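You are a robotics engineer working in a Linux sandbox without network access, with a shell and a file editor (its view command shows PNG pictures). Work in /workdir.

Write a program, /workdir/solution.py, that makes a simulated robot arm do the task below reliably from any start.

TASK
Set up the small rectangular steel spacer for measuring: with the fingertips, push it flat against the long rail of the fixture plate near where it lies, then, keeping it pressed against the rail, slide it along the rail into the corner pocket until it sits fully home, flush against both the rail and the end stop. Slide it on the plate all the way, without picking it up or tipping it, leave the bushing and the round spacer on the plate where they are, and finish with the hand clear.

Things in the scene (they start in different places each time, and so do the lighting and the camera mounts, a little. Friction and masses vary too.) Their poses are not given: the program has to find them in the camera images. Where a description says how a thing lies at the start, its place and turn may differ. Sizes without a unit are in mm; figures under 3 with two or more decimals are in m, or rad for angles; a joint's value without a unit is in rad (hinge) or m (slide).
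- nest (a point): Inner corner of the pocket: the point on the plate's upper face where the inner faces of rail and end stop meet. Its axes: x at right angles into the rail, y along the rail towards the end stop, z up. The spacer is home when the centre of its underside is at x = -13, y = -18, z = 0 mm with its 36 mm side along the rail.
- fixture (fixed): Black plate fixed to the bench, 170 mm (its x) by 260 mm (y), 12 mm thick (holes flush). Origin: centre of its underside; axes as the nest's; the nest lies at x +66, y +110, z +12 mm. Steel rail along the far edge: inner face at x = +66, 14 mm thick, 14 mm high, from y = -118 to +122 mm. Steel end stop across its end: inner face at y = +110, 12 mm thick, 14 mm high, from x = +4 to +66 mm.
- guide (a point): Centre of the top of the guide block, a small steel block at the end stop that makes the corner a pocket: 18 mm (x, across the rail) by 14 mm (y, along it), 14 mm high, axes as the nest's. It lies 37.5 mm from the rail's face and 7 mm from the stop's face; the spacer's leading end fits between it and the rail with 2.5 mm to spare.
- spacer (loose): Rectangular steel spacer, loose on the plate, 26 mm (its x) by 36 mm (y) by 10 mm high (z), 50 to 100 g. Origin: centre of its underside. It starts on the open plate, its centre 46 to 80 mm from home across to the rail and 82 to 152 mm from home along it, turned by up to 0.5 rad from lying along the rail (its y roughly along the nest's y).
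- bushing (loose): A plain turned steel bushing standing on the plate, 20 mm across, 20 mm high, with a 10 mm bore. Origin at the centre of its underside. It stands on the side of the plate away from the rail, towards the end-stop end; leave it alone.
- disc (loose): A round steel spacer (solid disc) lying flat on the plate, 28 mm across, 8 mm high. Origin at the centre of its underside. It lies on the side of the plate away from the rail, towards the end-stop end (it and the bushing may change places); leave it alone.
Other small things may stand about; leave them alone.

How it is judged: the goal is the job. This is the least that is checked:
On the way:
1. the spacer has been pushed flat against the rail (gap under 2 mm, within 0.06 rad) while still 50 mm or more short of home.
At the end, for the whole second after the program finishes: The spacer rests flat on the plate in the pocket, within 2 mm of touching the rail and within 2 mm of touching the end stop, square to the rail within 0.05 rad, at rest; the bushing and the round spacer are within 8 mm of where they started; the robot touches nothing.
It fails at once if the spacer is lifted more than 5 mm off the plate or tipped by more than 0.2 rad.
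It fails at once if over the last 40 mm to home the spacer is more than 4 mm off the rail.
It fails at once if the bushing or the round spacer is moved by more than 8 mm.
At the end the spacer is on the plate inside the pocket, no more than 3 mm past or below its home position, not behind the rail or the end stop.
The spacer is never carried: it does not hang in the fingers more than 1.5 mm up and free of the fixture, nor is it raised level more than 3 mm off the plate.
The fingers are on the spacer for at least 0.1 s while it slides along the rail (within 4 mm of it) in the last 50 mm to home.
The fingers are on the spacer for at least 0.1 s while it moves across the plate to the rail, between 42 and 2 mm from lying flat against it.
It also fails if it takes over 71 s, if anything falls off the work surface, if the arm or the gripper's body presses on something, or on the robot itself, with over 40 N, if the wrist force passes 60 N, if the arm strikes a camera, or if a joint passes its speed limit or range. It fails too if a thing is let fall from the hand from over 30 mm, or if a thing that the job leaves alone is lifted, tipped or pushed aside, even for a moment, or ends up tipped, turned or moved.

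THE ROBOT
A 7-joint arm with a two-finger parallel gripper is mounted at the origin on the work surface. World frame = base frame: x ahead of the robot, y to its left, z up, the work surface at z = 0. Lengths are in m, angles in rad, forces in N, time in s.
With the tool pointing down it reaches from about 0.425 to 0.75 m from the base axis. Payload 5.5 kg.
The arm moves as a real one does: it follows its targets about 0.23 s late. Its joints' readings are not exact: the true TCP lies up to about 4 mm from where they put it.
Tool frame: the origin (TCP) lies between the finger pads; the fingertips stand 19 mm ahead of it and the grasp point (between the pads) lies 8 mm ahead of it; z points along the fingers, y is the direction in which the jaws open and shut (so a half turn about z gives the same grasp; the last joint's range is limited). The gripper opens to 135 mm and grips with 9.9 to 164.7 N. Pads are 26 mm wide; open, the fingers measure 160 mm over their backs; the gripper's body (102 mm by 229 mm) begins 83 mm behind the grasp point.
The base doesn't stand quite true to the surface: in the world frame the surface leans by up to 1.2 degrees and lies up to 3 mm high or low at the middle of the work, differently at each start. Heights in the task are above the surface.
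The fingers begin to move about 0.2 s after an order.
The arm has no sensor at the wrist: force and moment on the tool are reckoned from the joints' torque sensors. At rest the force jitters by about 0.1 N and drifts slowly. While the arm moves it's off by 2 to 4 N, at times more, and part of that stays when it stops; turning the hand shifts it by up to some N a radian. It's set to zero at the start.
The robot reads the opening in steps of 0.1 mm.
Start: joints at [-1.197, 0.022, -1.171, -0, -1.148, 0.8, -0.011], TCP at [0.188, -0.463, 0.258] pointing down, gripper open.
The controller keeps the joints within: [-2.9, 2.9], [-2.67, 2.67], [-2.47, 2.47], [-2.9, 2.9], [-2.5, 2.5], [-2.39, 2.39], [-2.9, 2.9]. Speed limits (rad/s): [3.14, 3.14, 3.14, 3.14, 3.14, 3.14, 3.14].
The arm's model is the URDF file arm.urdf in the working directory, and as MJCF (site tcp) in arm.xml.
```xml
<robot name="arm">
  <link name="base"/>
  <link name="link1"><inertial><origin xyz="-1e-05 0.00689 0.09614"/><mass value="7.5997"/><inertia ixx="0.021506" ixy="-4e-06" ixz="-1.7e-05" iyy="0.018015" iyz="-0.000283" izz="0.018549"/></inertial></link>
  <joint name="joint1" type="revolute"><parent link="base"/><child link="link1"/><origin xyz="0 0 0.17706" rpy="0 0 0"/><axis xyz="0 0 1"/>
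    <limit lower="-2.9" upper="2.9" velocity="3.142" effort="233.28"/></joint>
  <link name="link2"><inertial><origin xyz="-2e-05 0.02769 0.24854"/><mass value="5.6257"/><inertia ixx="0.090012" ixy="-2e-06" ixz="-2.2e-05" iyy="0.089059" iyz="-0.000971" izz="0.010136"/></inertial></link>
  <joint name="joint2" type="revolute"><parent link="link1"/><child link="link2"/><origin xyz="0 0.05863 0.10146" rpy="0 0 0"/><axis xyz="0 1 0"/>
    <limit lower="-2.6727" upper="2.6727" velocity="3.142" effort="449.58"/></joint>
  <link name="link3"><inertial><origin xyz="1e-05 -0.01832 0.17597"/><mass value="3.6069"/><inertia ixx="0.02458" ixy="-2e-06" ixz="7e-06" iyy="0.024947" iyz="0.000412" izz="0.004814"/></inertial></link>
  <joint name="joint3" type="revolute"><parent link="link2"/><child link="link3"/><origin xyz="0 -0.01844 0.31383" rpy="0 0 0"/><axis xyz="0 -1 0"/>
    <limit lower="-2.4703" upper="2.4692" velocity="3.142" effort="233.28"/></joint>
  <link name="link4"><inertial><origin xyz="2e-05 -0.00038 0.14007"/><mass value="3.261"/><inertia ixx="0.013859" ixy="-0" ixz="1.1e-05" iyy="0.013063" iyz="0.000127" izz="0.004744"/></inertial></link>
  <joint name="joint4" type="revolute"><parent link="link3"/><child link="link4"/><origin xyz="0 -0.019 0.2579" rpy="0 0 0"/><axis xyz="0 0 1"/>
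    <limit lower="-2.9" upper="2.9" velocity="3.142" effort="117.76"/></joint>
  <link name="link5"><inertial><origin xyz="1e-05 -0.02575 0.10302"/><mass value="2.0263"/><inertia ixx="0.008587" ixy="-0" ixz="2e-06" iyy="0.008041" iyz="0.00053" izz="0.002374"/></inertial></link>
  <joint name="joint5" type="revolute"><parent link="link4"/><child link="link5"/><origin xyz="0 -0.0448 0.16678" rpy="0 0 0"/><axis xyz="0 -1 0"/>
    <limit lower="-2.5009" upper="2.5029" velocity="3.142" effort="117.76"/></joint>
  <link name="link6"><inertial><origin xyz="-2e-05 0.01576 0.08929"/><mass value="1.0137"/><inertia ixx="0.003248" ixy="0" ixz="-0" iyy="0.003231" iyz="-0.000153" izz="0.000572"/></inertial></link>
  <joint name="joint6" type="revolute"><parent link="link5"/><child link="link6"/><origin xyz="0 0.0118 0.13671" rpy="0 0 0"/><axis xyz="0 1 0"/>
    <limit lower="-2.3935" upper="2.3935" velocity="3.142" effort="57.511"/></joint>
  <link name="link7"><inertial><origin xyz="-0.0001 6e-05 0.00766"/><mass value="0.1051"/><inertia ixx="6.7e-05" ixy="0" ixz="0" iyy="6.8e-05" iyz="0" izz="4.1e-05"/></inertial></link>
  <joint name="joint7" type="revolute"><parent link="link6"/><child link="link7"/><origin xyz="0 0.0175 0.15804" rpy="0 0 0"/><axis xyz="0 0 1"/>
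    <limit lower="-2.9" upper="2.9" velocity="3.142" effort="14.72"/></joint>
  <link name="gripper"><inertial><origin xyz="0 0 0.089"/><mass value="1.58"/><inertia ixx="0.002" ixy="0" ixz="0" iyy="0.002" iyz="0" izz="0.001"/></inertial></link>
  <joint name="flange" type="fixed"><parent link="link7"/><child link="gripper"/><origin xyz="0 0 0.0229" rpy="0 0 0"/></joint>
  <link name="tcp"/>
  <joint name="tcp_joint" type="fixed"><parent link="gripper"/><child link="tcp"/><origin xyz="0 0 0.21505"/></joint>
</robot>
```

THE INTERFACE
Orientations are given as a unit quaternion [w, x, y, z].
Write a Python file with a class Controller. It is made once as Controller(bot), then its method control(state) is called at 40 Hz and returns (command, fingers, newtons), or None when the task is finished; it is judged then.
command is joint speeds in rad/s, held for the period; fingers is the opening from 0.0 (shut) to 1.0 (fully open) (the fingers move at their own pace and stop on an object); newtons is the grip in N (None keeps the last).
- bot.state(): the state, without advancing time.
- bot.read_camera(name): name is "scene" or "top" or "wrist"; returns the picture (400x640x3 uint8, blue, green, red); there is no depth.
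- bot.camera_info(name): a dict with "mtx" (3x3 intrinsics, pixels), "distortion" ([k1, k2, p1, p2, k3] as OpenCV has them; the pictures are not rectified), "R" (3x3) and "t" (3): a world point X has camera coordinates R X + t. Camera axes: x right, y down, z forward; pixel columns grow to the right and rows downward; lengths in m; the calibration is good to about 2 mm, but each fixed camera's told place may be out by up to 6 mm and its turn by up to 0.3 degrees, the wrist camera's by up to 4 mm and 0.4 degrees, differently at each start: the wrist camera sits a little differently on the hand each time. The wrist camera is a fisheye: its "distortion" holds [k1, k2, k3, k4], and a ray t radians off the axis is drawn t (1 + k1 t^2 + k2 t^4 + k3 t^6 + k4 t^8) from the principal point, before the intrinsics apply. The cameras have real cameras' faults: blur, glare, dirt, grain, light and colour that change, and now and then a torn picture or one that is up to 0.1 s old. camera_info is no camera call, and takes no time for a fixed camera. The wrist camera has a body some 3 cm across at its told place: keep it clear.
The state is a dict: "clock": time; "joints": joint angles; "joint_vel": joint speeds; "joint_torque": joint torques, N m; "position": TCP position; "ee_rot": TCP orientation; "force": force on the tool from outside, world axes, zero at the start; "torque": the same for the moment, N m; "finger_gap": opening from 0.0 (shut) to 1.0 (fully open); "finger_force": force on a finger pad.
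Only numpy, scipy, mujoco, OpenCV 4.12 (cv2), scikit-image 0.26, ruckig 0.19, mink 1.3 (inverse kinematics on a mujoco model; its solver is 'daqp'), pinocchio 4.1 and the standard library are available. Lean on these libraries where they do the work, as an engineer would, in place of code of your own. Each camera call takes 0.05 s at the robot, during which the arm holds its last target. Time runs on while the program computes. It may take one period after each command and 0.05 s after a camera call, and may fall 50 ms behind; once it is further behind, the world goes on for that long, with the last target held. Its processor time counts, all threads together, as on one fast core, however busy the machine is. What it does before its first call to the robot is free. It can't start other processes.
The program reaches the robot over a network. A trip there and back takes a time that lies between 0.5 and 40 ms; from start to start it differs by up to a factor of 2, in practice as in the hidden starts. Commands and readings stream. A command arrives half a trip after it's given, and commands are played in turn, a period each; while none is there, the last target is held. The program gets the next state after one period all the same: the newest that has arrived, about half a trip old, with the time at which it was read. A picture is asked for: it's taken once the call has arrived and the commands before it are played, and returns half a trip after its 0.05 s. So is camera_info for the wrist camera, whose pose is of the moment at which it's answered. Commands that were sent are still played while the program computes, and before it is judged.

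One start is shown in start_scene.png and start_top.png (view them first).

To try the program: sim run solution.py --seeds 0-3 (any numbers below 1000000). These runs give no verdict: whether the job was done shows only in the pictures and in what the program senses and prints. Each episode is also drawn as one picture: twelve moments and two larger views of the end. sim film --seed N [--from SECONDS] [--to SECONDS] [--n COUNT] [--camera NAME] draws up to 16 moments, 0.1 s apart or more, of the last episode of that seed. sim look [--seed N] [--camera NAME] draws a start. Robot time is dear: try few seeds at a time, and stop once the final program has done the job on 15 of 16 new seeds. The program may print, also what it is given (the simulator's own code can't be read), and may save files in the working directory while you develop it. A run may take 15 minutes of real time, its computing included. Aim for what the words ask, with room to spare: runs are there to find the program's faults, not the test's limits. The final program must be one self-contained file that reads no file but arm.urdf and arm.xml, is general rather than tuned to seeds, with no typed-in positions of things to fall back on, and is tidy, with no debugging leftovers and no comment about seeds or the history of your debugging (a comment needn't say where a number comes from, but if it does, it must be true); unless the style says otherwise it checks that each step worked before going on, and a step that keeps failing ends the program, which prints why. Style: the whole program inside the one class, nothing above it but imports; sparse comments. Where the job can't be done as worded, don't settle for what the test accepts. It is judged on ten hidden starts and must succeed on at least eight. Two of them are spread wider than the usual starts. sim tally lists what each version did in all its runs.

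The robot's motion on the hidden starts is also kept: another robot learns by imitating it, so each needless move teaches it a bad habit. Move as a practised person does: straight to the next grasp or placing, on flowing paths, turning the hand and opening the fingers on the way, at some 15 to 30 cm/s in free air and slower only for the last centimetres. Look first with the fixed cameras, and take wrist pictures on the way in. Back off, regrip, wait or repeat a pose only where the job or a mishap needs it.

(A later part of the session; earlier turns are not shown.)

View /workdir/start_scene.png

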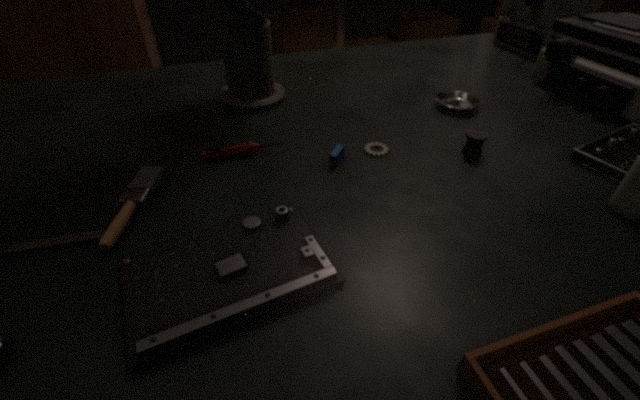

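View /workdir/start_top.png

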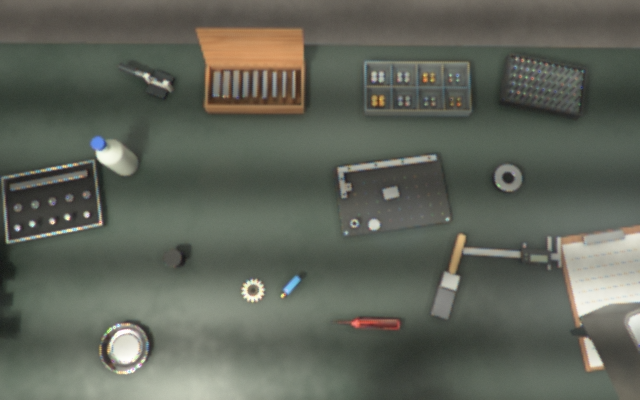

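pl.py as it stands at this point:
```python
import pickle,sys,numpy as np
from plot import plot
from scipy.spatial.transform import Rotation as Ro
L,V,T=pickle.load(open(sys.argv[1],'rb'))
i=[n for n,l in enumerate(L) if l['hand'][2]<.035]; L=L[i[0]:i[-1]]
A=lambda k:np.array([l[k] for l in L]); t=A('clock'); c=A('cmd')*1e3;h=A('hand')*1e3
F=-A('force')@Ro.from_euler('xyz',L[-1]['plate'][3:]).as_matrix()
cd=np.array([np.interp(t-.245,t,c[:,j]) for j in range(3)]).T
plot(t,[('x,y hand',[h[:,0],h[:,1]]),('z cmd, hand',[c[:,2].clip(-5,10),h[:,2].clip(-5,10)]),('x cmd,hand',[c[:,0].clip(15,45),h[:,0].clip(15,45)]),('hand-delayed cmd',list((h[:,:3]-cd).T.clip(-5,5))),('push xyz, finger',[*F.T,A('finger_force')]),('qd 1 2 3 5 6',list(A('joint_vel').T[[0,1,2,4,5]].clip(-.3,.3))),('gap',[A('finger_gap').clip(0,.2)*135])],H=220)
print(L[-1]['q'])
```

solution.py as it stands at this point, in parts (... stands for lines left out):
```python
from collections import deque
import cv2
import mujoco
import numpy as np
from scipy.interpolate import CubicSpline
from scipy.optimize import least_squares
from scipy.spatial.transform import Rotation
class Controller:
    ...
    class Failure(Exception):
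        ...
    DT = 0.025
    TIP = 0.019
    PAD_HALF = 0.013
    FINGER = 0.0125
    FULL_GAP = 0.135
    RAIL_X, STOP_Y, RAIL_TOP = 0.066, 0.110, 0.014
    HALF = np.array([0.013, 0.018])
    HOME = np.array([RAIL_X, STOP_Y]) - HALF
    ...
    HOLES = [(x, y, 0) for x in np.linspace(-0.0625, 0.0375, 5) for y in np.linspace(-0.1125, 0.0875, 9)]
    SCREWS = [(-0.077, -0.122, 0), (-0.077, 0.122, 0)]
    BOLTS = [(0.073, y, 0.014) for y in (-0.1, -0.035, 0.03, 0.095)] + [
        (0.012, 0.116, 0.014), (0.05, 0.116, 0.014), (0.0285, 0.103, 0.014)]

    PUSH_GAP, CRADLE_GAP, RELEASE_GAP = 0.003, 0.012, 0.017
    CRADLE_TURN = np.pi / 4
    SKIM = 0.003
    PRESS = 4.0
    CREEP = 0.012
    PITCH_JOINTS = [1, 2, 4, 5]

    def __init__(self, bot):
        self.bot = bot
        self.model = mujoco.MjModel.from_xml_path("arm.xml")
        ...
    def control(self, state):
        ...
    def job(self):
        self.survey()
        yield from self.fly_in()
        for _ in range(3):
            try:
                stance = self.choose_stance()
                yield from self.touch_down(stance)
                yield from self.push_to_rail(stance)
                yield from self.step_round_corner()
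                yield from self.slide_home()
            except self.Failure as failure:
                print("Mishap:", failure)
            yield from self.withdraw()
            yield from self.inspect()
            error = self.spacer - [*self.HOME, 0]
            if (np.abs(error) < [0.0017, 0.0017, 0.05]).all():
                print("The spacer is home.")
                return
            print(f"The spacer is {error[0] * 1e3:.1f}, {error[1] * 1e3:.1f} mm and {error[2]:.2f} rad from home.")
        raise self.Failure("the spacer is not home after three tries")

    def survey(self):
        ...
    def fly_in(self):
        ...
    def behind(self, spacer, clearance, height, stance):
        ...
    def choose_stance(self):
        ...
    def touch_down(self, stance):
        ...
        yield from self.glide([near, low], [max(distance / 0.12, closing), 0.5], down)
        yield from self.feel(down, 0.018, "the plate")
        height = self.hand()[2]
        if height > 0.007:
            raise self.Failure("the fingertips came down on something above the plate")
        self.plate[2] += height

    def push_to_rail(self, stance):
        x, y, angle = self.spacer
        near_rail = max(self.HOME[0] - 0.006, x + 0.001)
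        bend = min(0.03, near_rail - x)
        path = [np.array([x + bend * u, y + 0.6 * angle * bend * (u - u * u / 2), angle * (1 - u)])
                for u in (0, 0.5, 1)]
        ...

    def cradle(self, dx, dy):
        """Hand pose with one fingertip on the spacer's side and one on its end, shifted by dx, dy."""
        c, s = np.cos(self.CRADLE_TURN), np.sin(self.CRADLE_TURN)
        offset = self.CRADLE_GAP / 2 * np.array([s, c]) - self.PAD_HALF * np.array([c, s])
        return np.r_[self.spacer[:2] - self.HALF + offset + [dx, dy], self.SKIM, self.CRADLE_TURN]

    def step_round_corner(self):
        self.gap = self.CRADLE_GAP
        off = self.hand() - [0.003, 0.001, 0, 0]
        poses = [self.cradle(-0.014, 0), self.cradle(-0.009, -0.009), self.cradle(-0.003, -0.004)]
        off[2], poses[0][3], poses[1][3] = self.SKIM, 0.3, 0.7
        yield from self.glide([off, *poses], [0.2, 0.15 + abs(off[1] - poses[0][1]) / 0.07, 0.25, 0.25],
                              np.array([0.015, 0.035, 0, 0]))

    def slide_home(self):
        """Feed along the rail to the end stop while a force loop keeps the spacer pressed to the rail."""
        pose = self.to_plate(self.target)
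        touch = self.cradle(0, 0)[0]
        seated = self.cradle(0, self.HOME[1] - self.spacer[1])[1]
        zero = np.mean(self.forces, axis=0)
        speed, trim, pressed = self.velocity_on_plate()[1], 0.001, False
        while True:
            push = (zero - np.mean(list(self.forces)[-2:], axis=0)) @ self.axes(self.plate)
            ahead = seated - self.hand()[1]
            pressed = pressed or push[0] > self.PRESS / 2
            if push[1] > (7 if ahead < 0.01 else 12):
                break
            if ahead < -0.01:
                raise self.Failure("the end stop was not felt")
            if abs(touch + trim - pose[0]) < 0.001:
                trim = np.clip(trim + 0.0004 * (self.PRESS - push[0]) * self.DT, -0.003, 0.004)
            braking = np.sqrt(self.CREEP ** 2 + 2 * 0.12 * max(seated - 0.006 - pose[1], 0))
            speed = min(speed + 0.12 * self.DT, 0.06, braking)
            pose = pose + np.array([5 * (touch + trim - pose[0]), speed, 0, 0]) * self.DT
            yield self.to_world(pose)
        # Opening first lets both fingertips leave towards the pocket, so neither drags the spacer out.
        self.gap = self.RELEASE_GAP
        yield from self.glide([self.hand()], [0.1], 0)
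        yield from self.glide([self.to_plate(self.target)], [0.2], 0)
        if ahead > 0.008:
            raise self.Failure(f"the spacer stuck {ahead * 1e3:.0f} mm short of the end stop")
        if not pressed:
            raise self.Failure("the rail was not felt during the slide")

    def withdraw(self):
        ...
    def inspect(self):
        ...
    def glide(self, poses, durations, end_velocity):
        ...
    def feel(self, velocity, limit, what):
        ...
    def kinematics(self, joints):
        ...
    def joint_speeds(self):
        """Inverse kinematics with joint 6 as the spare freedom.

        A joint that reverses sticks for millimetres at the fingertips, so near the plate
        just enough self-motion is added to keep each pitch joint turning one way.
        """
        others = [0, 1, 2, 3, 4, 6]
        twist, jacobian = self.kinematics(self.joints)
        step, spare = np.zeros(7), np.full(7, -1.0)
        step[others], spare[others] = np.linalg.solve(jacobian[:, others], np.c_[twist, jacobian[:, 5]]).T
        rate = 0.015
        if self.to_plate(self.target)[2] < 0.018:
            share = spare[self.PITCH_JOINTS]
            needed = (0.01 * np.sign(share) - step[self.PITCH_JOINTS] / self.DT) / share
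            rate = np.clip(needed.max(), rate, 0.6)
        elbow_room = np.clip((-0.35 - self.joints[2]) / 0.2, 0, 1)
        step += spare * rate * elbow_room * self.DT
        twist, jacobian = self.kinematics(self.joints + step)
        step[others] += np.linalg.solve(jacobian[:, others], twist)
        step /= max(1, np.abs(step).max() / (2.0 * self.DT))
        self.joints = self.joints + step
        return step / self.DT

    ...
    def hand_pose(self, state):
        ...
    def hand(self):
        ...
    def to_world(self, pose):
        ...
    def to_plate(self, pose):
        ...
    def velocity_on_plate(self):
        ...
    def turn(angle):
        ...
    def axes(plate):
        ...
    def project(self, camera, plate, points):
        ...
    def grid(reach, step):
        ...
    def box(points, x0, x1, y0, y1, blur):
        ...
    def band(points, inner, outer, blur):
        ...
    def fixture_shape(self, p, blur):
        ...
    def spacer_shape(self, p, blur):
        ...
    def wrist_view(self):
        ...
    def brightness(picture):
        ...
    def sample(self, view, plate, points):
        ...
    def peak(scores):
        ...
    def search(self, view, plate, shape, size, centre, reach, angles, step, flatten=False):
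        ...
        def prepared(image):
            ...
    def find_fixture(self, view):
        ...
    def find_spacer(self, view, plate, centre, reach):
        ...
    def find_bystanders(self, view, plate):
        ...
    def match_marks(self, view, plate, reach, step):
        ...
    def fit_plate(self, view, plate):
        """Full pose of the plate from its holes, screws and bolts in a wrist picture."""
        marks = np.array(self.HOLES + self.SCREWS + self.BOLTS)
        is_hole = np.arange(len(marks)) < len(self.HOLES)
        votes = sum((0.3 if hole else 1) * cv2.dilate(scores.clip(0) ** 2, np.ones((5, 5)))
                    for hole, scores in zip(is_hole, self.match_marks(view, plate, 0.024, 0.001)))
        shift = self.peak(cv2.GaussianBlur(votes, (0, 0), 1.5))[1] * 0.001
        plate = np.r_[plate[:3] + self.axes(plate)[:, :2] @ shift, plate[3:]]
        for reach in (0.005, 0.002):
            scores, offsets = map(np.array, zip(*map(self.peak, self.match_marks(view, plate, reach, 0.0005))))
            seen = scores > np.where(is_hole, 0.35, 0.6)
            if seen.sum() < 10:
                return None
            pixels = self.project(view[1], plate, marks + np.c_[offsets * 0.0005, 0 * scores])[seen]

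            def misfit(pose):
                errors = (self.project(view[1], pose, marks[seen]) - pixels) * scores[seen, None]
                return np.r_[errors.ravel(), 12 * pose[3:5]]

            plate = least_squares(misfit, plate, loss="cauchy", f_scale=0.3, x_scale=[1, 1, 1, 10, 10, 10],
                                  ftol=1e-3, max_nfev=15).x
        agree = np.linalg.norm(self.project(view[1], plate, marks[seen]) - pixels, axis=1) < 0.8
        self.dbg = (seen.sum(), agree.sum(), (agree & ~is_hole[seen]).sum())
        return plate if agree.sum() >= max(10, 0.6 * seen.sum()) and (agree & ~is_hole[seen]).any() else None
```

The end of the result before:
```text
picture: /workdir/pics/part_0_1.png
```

```bash
cd /workdir; cat > ed.py <<'E'
def edit(*pairs):
    s=open('solution.py').read()
    for a,b in pairs:
        assert s.count(a)==1,(s.count(a),a)
        s=s.replace(a,b)
    open('solution.py','w').write(s)
E
python3 - <<'E'
from ed import edit
s=open('solution.py').read()
old=s[s.index('    def step_round_corner'):s.index('    def slide_home')]
edit((old,'''    def step_round_corner(self):
        off = np.r_[self.hand()[:2] - [0.003, 0.002], self.SKIM, 0]
        yield from self.glide([off], [0.2], np.array([-0.02, -0.03, 0, 0]))
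        self.gap = self.CRADLE_GAP
        poses = [self.cradle(-0.015, -0.002), self.cradle(-0.01, -0.012), self.cradle(-0.003, -0.006)]
        poses[0][3], poses[1][3] = 0.33, 0.64
        yield from self.glide(poses, [0.1 + abs(off[1] - poses[0][1]) / 0.07, 0.3, 0.3],
                              np.array([0.02, 0.035, 0, 0]))

'''),
("PRESS = 4.0","PRESS = 2.0"),
("            pressed = pressed or push[0] > self.PRESS / 2\n","            pad = self.state[\"finger_force\"]\n            pressed = pressed or pad > self.PRESS / 2\n"),
("0.0004 * (self.PRESS - push[0]) * self.DT, -0.003, 0.004","0.0008 * (self.PRESS - pad) * self.DT, -0.002, 0.005"),
("[1], 0.001, False","[1], 0.0014, False"),
("self.glide([self.hand()], [0.1], 0)","self.glide([np.r_[self.hand()[:2] - 0.001, pose[2:]]], [0.1], 0)"),
("self.to_plate(self.target)[2] < 0.018","self.to_plate(self.target)[2] < 0.025"),
("        self.dbg = (seen.sum(), agree.sum(), (agree & ~is_hole[seen]).sum())\n",""),
("0.6 * seen.sum()","0.5 * seen.sum()"),
)
E
cat > sm.py <<'E'
import pickle,sys,numpy as np,cv2
from solution import Controller
c=Controller.__new__(Controller); ims=[]
for fn in sys.argv[1:]:
    L,V,T=pickle.load(open(fn,'rb'))
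    tag=np.array([l['tag'] for l in L]); A=lambda k:np.array([l[k] for l in L]); h=A('hand')*1e3; ff=A('finger_force'); t=A('clock')
    s=np.nonzero(tag=='slide_home')[0]; p=np.nonzero(tag=='push_to_rail')[0]; r=np.nonzero(tag=='step_round_corner')[0]
    if len(s):
        on=s[ff[s]>.8]; mid=s[(h[s,1]>20)&(h[s,1]<60)]; w=np.nonzero((tag=='withdraw')&(h[:,2]<12))[0]
        dz=(L[p[1]]['plate'][2]-L[p[0]-3]['plate'][2])*1e3; dx=np.linalg.norm(L[r[1]]['plate'][:2]-L[p[1]]['plate'][:2])*1e3
        zz=h[p[30]:s[-1],2]
        print('%-22s T%.1f dz%5.1f dx%4.1f z %.1f..%.1f | rail y%4.0f | ffturn %.1f | press from y%4.0f (ymin%4.0f) ff %.1f..%.1f x %.1f..%.1f | stop y %.1f ffmax %.1f | withdraw xmax %.1f | q3 %.2f q6 %.2f'%(fn[5:-4],t[-1],dz,dx,zz.min(),zz.max(),h[r[0],1],ff[r[18]:s[3]].max(),h[on[0],1],h[r[0]:s[-1],1].min(),ff[mid].min(),ff[mid].max(),h[mid,0].min(),h[mid,0].max(),h[s[-1],1],ff[s].max(),h[w,0].max(),A('q')[:,2].max(),A('q')[:,5].min()))
    v=V[-1]; pl=v[2] if v[2] is not None else v[1]
    o=np.exp(c.sample(v[0],pl,c.grid((.09,.135),.0006)+[0,0,.01])); o=(o/np.percentile(o,99.5)*255).clip(0,255).astype(np.uint8)
    cv2.putText(o,fn[5:-4],(5,150),0,.5,255); ims.append(o)
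while len(ims)%4: ims.append(ims[0]*0)
cv2.imwrite('e.png',np.vstack([np.hstack(ims[i:i+4]) for i in range(0,len(ims),4)]))
E
cat > go.sh <<'E'
mkdir -p old; mv data/r_* old/ 2>/dev/null; cat solution.py wrap.txt > dev.py; sim run dev.py --seeds $1 | grep -v printed | sed 's/(forces smoothed.*limit)//'; python3 sm.py data/r_*
E
sh go.sh 22-29
```

View /workdir/e.png

```text
seed 22: ran (14.42 s, 0.19 s of it while the program computed)
  peaks : {'wrist_N': 18.29, 'joint_speed': 0.36}
    top [ 636.5  -76.9   12.     0.     0.  -110. ]
      spacer [-17.   -4.2 215. ]
    fit 2.64 [ 635.7  -70.6    7.6    1.8   15.  -106. ]
      spacer [-17.2  -4.5 230. ]
    fit 3.26 [ 635.5  -70.9    8.1    7.3    7.1 -104.5]
    4.96 push_to_rail [635.5 -70.9  10.1] [-52.4 -12.1   0.  230.5]
    7.63 step_round_corner [635.5 -70.9  10.1] [27.  -1.7  3.6  0.8]
    11.51 withdraw [635.5 -70.9  10.1] [ 38.   67.4   4.  783.7]
    fit 13.01 [ 635.2  -72.2    9.2   -3.2   12.  -105.1]
      spacer [ 53.4  91.8 -15. ]
    The spacer is home.
seed 23: ran (15.46 s, 0.2 s of it while the program computed)
  peaks : {'wrist_N': 11.9, 'joint_speed': 0.37}
    top [ 486.   136.9   12.     0.     0.  -230. ]
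      spacer [-4.90e+00  1.00e-01 -2.85e+02]
    fit 3.20 [ 483.2  143.3   14.2  -11.4  -13.3 -233.3]
      spacer [  -4.7   -0.3 -300. ]
    fit 3.82 [ 482.3  142.4   15.6   -3.5   -5.7 -233.4]
    6.32 push_to_rail [482.3 142.4  12.6] [ -37.6   10.4   -0.  -300. ]
    8.52 step_round_corner [481.3 142.6  12.6] [27.  -2.7  3.5 -1. ]
    12.54 withdraw [481.3 142.6  12.6] [ 37.1  70.    3.6 784.5]
    fit 14.04 [ 481.   143.7   16.3   -3.4   -5.1 -233.5]
      spacer [ 53.2  91.6 -15. ]
    The spacer is home.
seed 24: ran (15.13 s, 0.2 s of it while the program computed)
  peaks : {'wrist_N': 18.69, 'joint_speed': 0.36}
    top [ 605.1  -14.    12.     0.     0.  -180. ]
      spacer [ 1.00e-01 -2.45e+01  4.00e+02]
    fit 2.70 [ 6.022e+02 -2.250e+01  1.080e+01  1.660e+01 -5.000e-01 -1.779e+02]
      spacer [ -0. -25. 400.]
    fit 3.31 [ 602.6  -23.7   11.5   31.7    4.5 -167.5]
    5.04 push_to_rail [602.6 -23.7  13.2] [-33.5 -39.4   0.  398.9]
    7.54 step_round_corner [606.3 -24.4  13.2] [ 27.  -20.1   3.6   1.9]
    12.22 withdraw [606.3 -24.4  13.2] [ 38.7  72.4   4.  783.7]
    fit 13.72 [ 605.8  -26.5   12.5   20.    -2.5 -176.2]
      spacer [53.  92.2 -0. ]
    The spacer is home.
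seed 25: ran (15.43 s, 0.2 s of it while the program computed)
  peaks : {'wrist_N': 10.89, 'joint_speed': 0.36}
    top [ 562.4 -126.6   12.     0.     0.   -70. ]
      spacer [-25.8 -46.2 285. ]
    fit 2.08 [ 566.5 -127.    11.4   -7.    27.8  -75.7]
      spacer [-27.1 -46.5 285. ]
    fit 2.69 [ 566.7 -127.7   12.1  -22.9    7.4  -85.4]
    4.74 push_to_rail [ 566.7 -127.7   11.8] [-61.3 -56.2  -0.  284. ]
    7.57 step_round_corner [ 565.6 -127.6   11.8] [ 27.  -44.    3.6   0.3]
    12.52 withdraw [ 565.6 -127.6   11.8] [ 36.1  72.    3.6 784.3]
    fit 14.02 [ 567.7 -127.2   13.    -7.8   16.3  -76.8]
      spacer [ 53.3  91.6 -15. ]
    The spacer is home.
seed 26: ran (13.94 s, 0.18 s of it while the program computed)
  peaks : {'wrist_N': 10.44, 'joint_speed': 0.36}
    top [ 462.2 -156.5   12.     0.     0.   130. ]
      spacer [   0.4  -21.6 -330. ]
    fit 1.87 [ 470.6 -157.1   11.1    2.9    6.7  122.5]
      spacer [ 2.00e-01 -2.15e+01 -3.30e+02]
    fit 2.48 [ 4.708e+02 -1.568e+02  1.030e+01 -1.800e+00  4.000e-01  1.222e+02]
    4.58 push_to_rail [ 470.8 -156.8   10.7] [ -33.1   -9.9   -0.  -330. ]
    6.48 step_round_corner [ 467.8 -157.2   10.7] [ 27.  -24.6   3.5   0.8]
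    11.03 withdraw [ 467.8 -157.2   10.7] [ 36.4  71.1   3.6 784.6]
    fit 12.53 [ 4.694e+02 -1.535e+02  1.160e+01 -3.000e-01  1.400e+00  1.226e+02]
      spacer [ 52.7  91.8 -15. ]
    The spacer is home.
seed 27: ran (14.26 s, 0.2 s of it while the program computed)
  peaks : {'wrist_N': 21.48, 'joint_speed': 0.38}
    top [ 648.9 -101.8   12.     0.     0.   120. ]
      spacer [-20.2   4.8 230. ]
    fit 2.60 [637.9 -92.8  12.6   6.7 -15.  119.2]
      spacer [-20.    4.6 230. ]
    fit 3.21 [637.6 -94.2  13.1   4.1 -45.9 111.9]
    4.91 push_to_rail [637.6 -94.2  15.4] [-55.1  -3.2   0.  229.8]
    7.73 step_round_corner [638.6 -94.1  15.4] [27.   6.6  3.6  1. ]
    11.33 withdraw [638.6 -94.1  15.4] [ 36.8  65.7   3.7 784.5]
    fit 12.83 [635.9 -96.8  13.2  17.7 -10.9 120.5]
      spacer [ 53.   91.6 -15. ]
    The spacer is home.
seed 28: ran (16.1 s, 0.19 s of it while the program computed)
  peaks : {'wrist_N': 27.31, 'joint_speed': 0.37}
    top [ 506.8  171.6   12.     0.     0.  -280. ]
      spacer [-25.5 -38.7 455. ]
    fit 3.07 [ 505.   169.2    8.    13.2  -11.6 -273.1]
      spacer [-25.3 -36.5 445. ]
    fit 3.68 [ 501.9  163.3   12.1   11.8   -1.8 -286.9]
    5.31 push_to_rail [501.9 163.3  14.5] [-57.7 -52.1   0.  444. ]
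    8.43 step_round_corner [504.8 162.5  14.5] [ 27.  -32.2   3.5   0.1]
    13.18 withdraw [504.8 162.5  14.5] [ 36.8  72.9   3.8 784.4]
    fit 14.68 [ 5.026e+02  1.619e+02  1.380e+01  4.800e+00 -1.000e-01 -2.800e+02]
      spacer [ 53.   91.8 -15. ]
    The spacer is home.
seed 29: ran (14.09 s, 0.18 s of it while the program computed)
  peaks : {'wrist_N': 8.65, 'joint_speed': 0.43}
    top [ 635.9 -112.5   12.     0.     0.  -150. ]
      spacer [  4.9   2.2 140. ]
    fit 2.62 [ 6.346e+02 -1.113e+02  1.560e+01 -1.670e+01 -1.000e-01 -1.531e+02]
      spacer [  4.8   1.2 145. ]
    fit 3.23 [ 634.2 -111.5   16.1  -13.6    2.5 -151.5]
    5.43 push_to_rail [ 634.2 -111.5   15.4] [-29.8  -3.8  -0.  145.3]
    7.36 step_round_corner [ 633.2 -111.3   15.4] [27.   2.6  3.6 -0.5]
    11.18 withdraw [ 633.2 -111.3   15.4] [ 38.1  68.    3.9 784.2]
    fit 12.68 [ 6.344e+02 -1.119e+02  1.740e+01 -1.580e+01  2.000e-01 -1.520e+02]
      spacer [ 53.2  91.9 -15. ]
    The spacer is home.
seed 22 drawn, picture: /workdir/pics/film_34_22.png
seed 23 drawn, picture: /workdir/pics/film_34_23.png
seed 24 drawn, picture: /workdir/pics/film_34_24.png
seed 25 drawn, picture: /workdir/pics/film_34_25.png
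seed 26 drawn, picture: /workdir/pics/film_34_26.png
seed 27 drawn, picture: /workdir/pics/film_34_27.png
seed 28 drawn, picture: /workdir/pics/film_34_28.png
seed 29 drawn, picture: /workdir/pics/film_34_29.png
8 run
r_462_-157             T12.5 dz -0.4 dx 3.1 z 3.1..3.6 | rail y -25 | ffturn 0.0 | press from y -32 (ymin -57) ff 2.5..2.9 x 35.5..35.8 | stop y 71.2 ffmax 4.2 | withdraw xmax 36.5 | q3 -1.05 q6 0.00
r_486_137              T14.0 dz -3.0 dx 1.0 z 3.4..3.6 | rail y  -3 | ffturn 0.0 | press from y -18 (ymin -36) ff 2.4..2.7 x 36.2..36.2 | stop y 69.9 ffmax 4.6 | withdraw xmax 37.1 | q3 -0.85 q6 0.15
r_507_172              T14.7 dz  2.4 dx 3.0 z 3.0..3.6 | rail y -32 | ffturn 0.0 | press from y -46 (ymin -66) ff 2.4..2.7 x 35.9..36.0 | stop y 72.8 ffmax 4.6 | withdraw xmax 36.8 | q3 -0.67 q6 0.17
r_562_-127             T14.0 dz -0.3 dx 1.1 z 3.5..3.8 | rail y -44 | ffturn 0.0 | press from y -50 (ymin -76) ff 2.9..3.3 x 35.4..35.8 | stop y 72.0 ffmax 5.1 | withdraw xmax 36.2 | q3 -0.62 q6 0.20
r_605_-14              T13.7 dz  1.7 dx 3.8 z 3.3..3.7 | rail y -20 | ffturn 0.0 | press from y -24 (ymin -55) ff 2.4..2.5 x 37.0..37.4 | stop y 72.3 ffmax 4.5 | withdraw xmax 38.7 | q3 -0.39 q6 0.33
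r_636_-113             T12.7 dz -0.7 dx 1.0 z 3.3..3.7 | rail y   3 | ffturn 0.0 | press from y  -0 (ymin -28) ff 2.3..2.6 x 36.6..36.8 | stop y 67.9 ffmax 3.5 | withdraw xmax 38.1 | q3 0.03 q6 0.38
r_636_-77              T13.0 dz  2.0 dx 0.1 z 3.3..3.7 | rail y  -2 | ffturn 0.0 | press from y  -5 (ymin -35) ff 2.5..2.7 x 36.5..36.8 | stop y 67.4 ffmax 4.6 | withdraw xmax 38.0 | q3 -0.11 q6 0.38
r_649_-102             T12.8 dz  2.2 dx 1.0 z 3.2..3.7 | rail y   7 | ffturn 0.0 | press from y   1 (ymin -25) ff 2.8..3.2 x 36.0..36.3 | stop y 65.7 ffmax 4.0 | withdraw xmax 36.9 | q3 -0.02 q6 0.30
```

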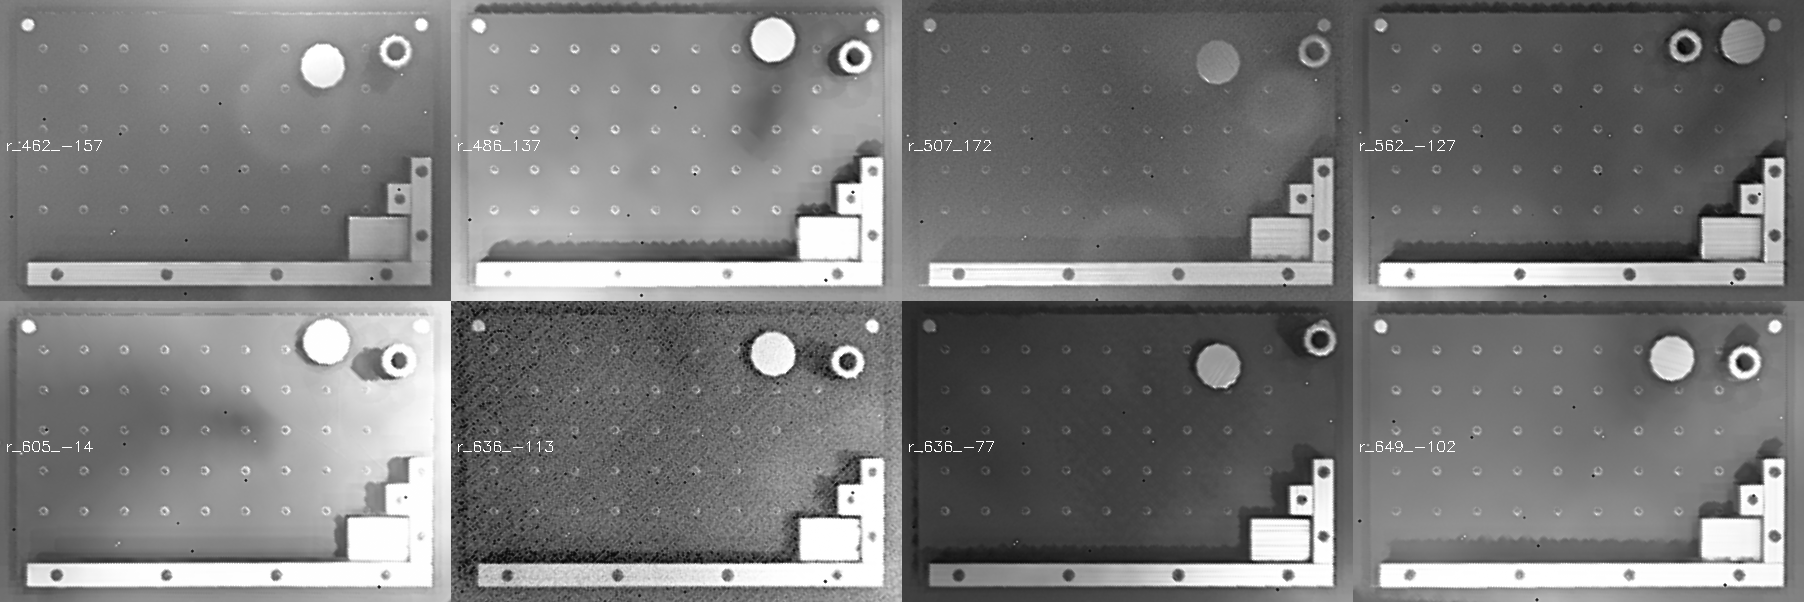

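```bash
cd /workdir; mkdir -p keep; cp data/r_* keep/; cat > tf.py <<'E'
import pickle,glob,time,numpy as np,cv2,sys
cv2.setNumThreads(1)
from solution import Controller
np.set_printoptions(precision=1,suppress=True,linewidth=200,formatter={'float':lambda v:'%7.1f'%v})
c=Controller.__new__(Controller); ims=[]
for fn in sorted(glob.glob('keep/r_*')):
    L,V,T=pickle.load(open(fn,'rb')); print(fn)
    for v,p0,r0,_ in V:
        t=time.process_time(); r=c.fit_plate(v,p0); t=time.process_time()-t
        r2=c.fit_plate(v,r) if r is not None else None
        print('  ',None if r is None else r*1e3,None if r2 is None else (r2-r)*1e3,'%.3f'%t)
        if any(k in fn for k in ('649','562','605','507')):
            r=p0 if r is None else r
            o=np.exp(c.sample(v,r,c.grid((.09,.135),.0005))); o=cv2.cvtColor((o/np.percentile(o,99)*255).clip(0,255).astype(np.uint8),8)
            for h in c.HOLES+c.SCREWS: cv2.circle(o,(round(h[1]/.0005+270),round(h[0]/.0005+180)),0,(0,0,255),2)
            ims.append(o)
cv2.imwrite('e.png',np.vstack([np.hstack(ims[i:i+3]) for i in range(0,12,3)]))
E
OMP_NUM_THREADS=1 python3 tf.py; python3 pl.py data/r_507_172.pkl
```

View /workdir/e.png

View /workdir/t.png

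```text
keep/r_462_-157.pkl
   [  470.6  -157.1    11.1     2.9     6.7   122.5] [    0.0     0.0     0.0     0.2    -0.4     0.1] 0.044
   [  470.8  -156.8    10.3    -1.8     0.4   122.2] [    0.0     0.0    -0.0     0.0     0.0     0.0] 0.036
   [  469.4  -153.5    11.6    -0.3     1.4   122.6] [   -0.0    -0.0     0.0    -0.0     0.0    -0.0] 0.042
keep/r_486_137.pkl
   [  483.2   143.3    14.2   -11.4   -13.3  -233.3] [   -0.0    -0.0     0.1    -0.6    -1.3    -0.1] 0.041
   [  482.3   142.4    15.6    -3.5    -5.7  -233.4] [    0.0    -0.0    -0.0    -0.0     0.0     0.0] 0.039
   [  481.0   143.7    16.3    -3.4    -5.1  -233.5] [   -0.0    -0.0     0.0    -0.0    -0.0     0.0] 0.038
keep/r_507_172.pkl
   [  505.0   169.2     8.0    13.2   -11.6  -273.1] [    0.0     0.0    -0.0     0.1     0.2     0.1] 0.036
   [  501.9   163.3    12.1    11.8    -1.8  -286.9] [    0.0    -0.0     0.0     0.0    -0.5    -0.0] 0.039
   [  502.6   161.9    13.8     4.8    -0.1  -280.0] [   -0.0    -0.0    -0.0    -0.0    -0.0    -0.0] 0.035
keep/r_562_-127.pkl
   [  566.5  -127.0    11.4    -7.0    27.8   -75.7] [    0.0    -0.0     0.0     0.2     0.1     0.1] 0.034
   [  566.7  -127.7    12.1   -22.9     7.4   -85.4] [    0.0     0.0    -0.0     0.2    -0.0     0.1] 0.035
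   [  567.7  -127.2    13.0    -7.8    16.3   -76.8] [   -0.0    -0.0    -0.0     0.0    -0.0     0.0] 0.036
keep/r_605_-14.pkl
   [  602.2   -22.5    10.8    16.6    -0.5  -177.9] [   -0.0    -0.0     0.0     0.3     0.1     0.1] 0.036
   [  602.6   -23.7    11.5    31.7     4.5  -167.5] [   -0.0     0.0     0.1     0.5     1.1     0.3] 0.036
   [  605.8   -26.5    12.5    20.0    -2.5  -176.2] [   -0.0     0.0    -0.0    -0.0    -0.0     0.0] 0.036
keep/r_636_-113.pkl
   [  634.6  -111.3    15.6   -16.7    -0.1  -153.1] [    0.0     0.0    -0.1     0.0    -0.2     0.1] 0.035
   [  634.2  -111.5    16.1   -13.6     2.5  -151.5] [    0.0     0.0    -0.0     0.2    -0.1    -0.0] 0.032
   [  634.4  -111.9    17.4   -15.8     0.2  -152.0] [    0.0     0.0     0.0     0.1    -0.1    -0.0] 0.033
keep/r_636_-77.pkl
   [  635.7   -70.6     7.6     1.8    15.0  -106.0] [    0.0     0.0    -0.0    -0.2     0.0    -0.2] 0.035
   [  635.5   -70.9     8.1     7.3     7.1  -104.5] [   -0.0    -0.0     0.0     0.7     0.4     0.1] 0.035
   [  635.2   -72.2     9.2    -3.2    12.0  -105.1] [   -0.0     0.0    -0.0     0.0     0.0     0.0] 0.035
keep/r_649_-102.pkl
   [  637.9   -92.8    12.6     6.7   -15.0   119.2] [   -0.0    -0.0     0.0    -0.4    -0.6    -0.1] 0.034
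   [  637.6   -94.2    13.1     4.1   -45.9   111.9] [    0.0     0.0    -0.0     0.8     0.5     0.2] 0.034
   [  635.9   -96.8    13.2    17.7   -10.9   120.5] [    0.0     0.0    -0.0     0.0    -0.0     0.0] 0.037
[ 3.63875399e-01  4.89485624e-01 -8.94111876e-01  3.53149528e-17
 -1.57963572e+00  1.78359438e-01 -1.34610518e-01]
```

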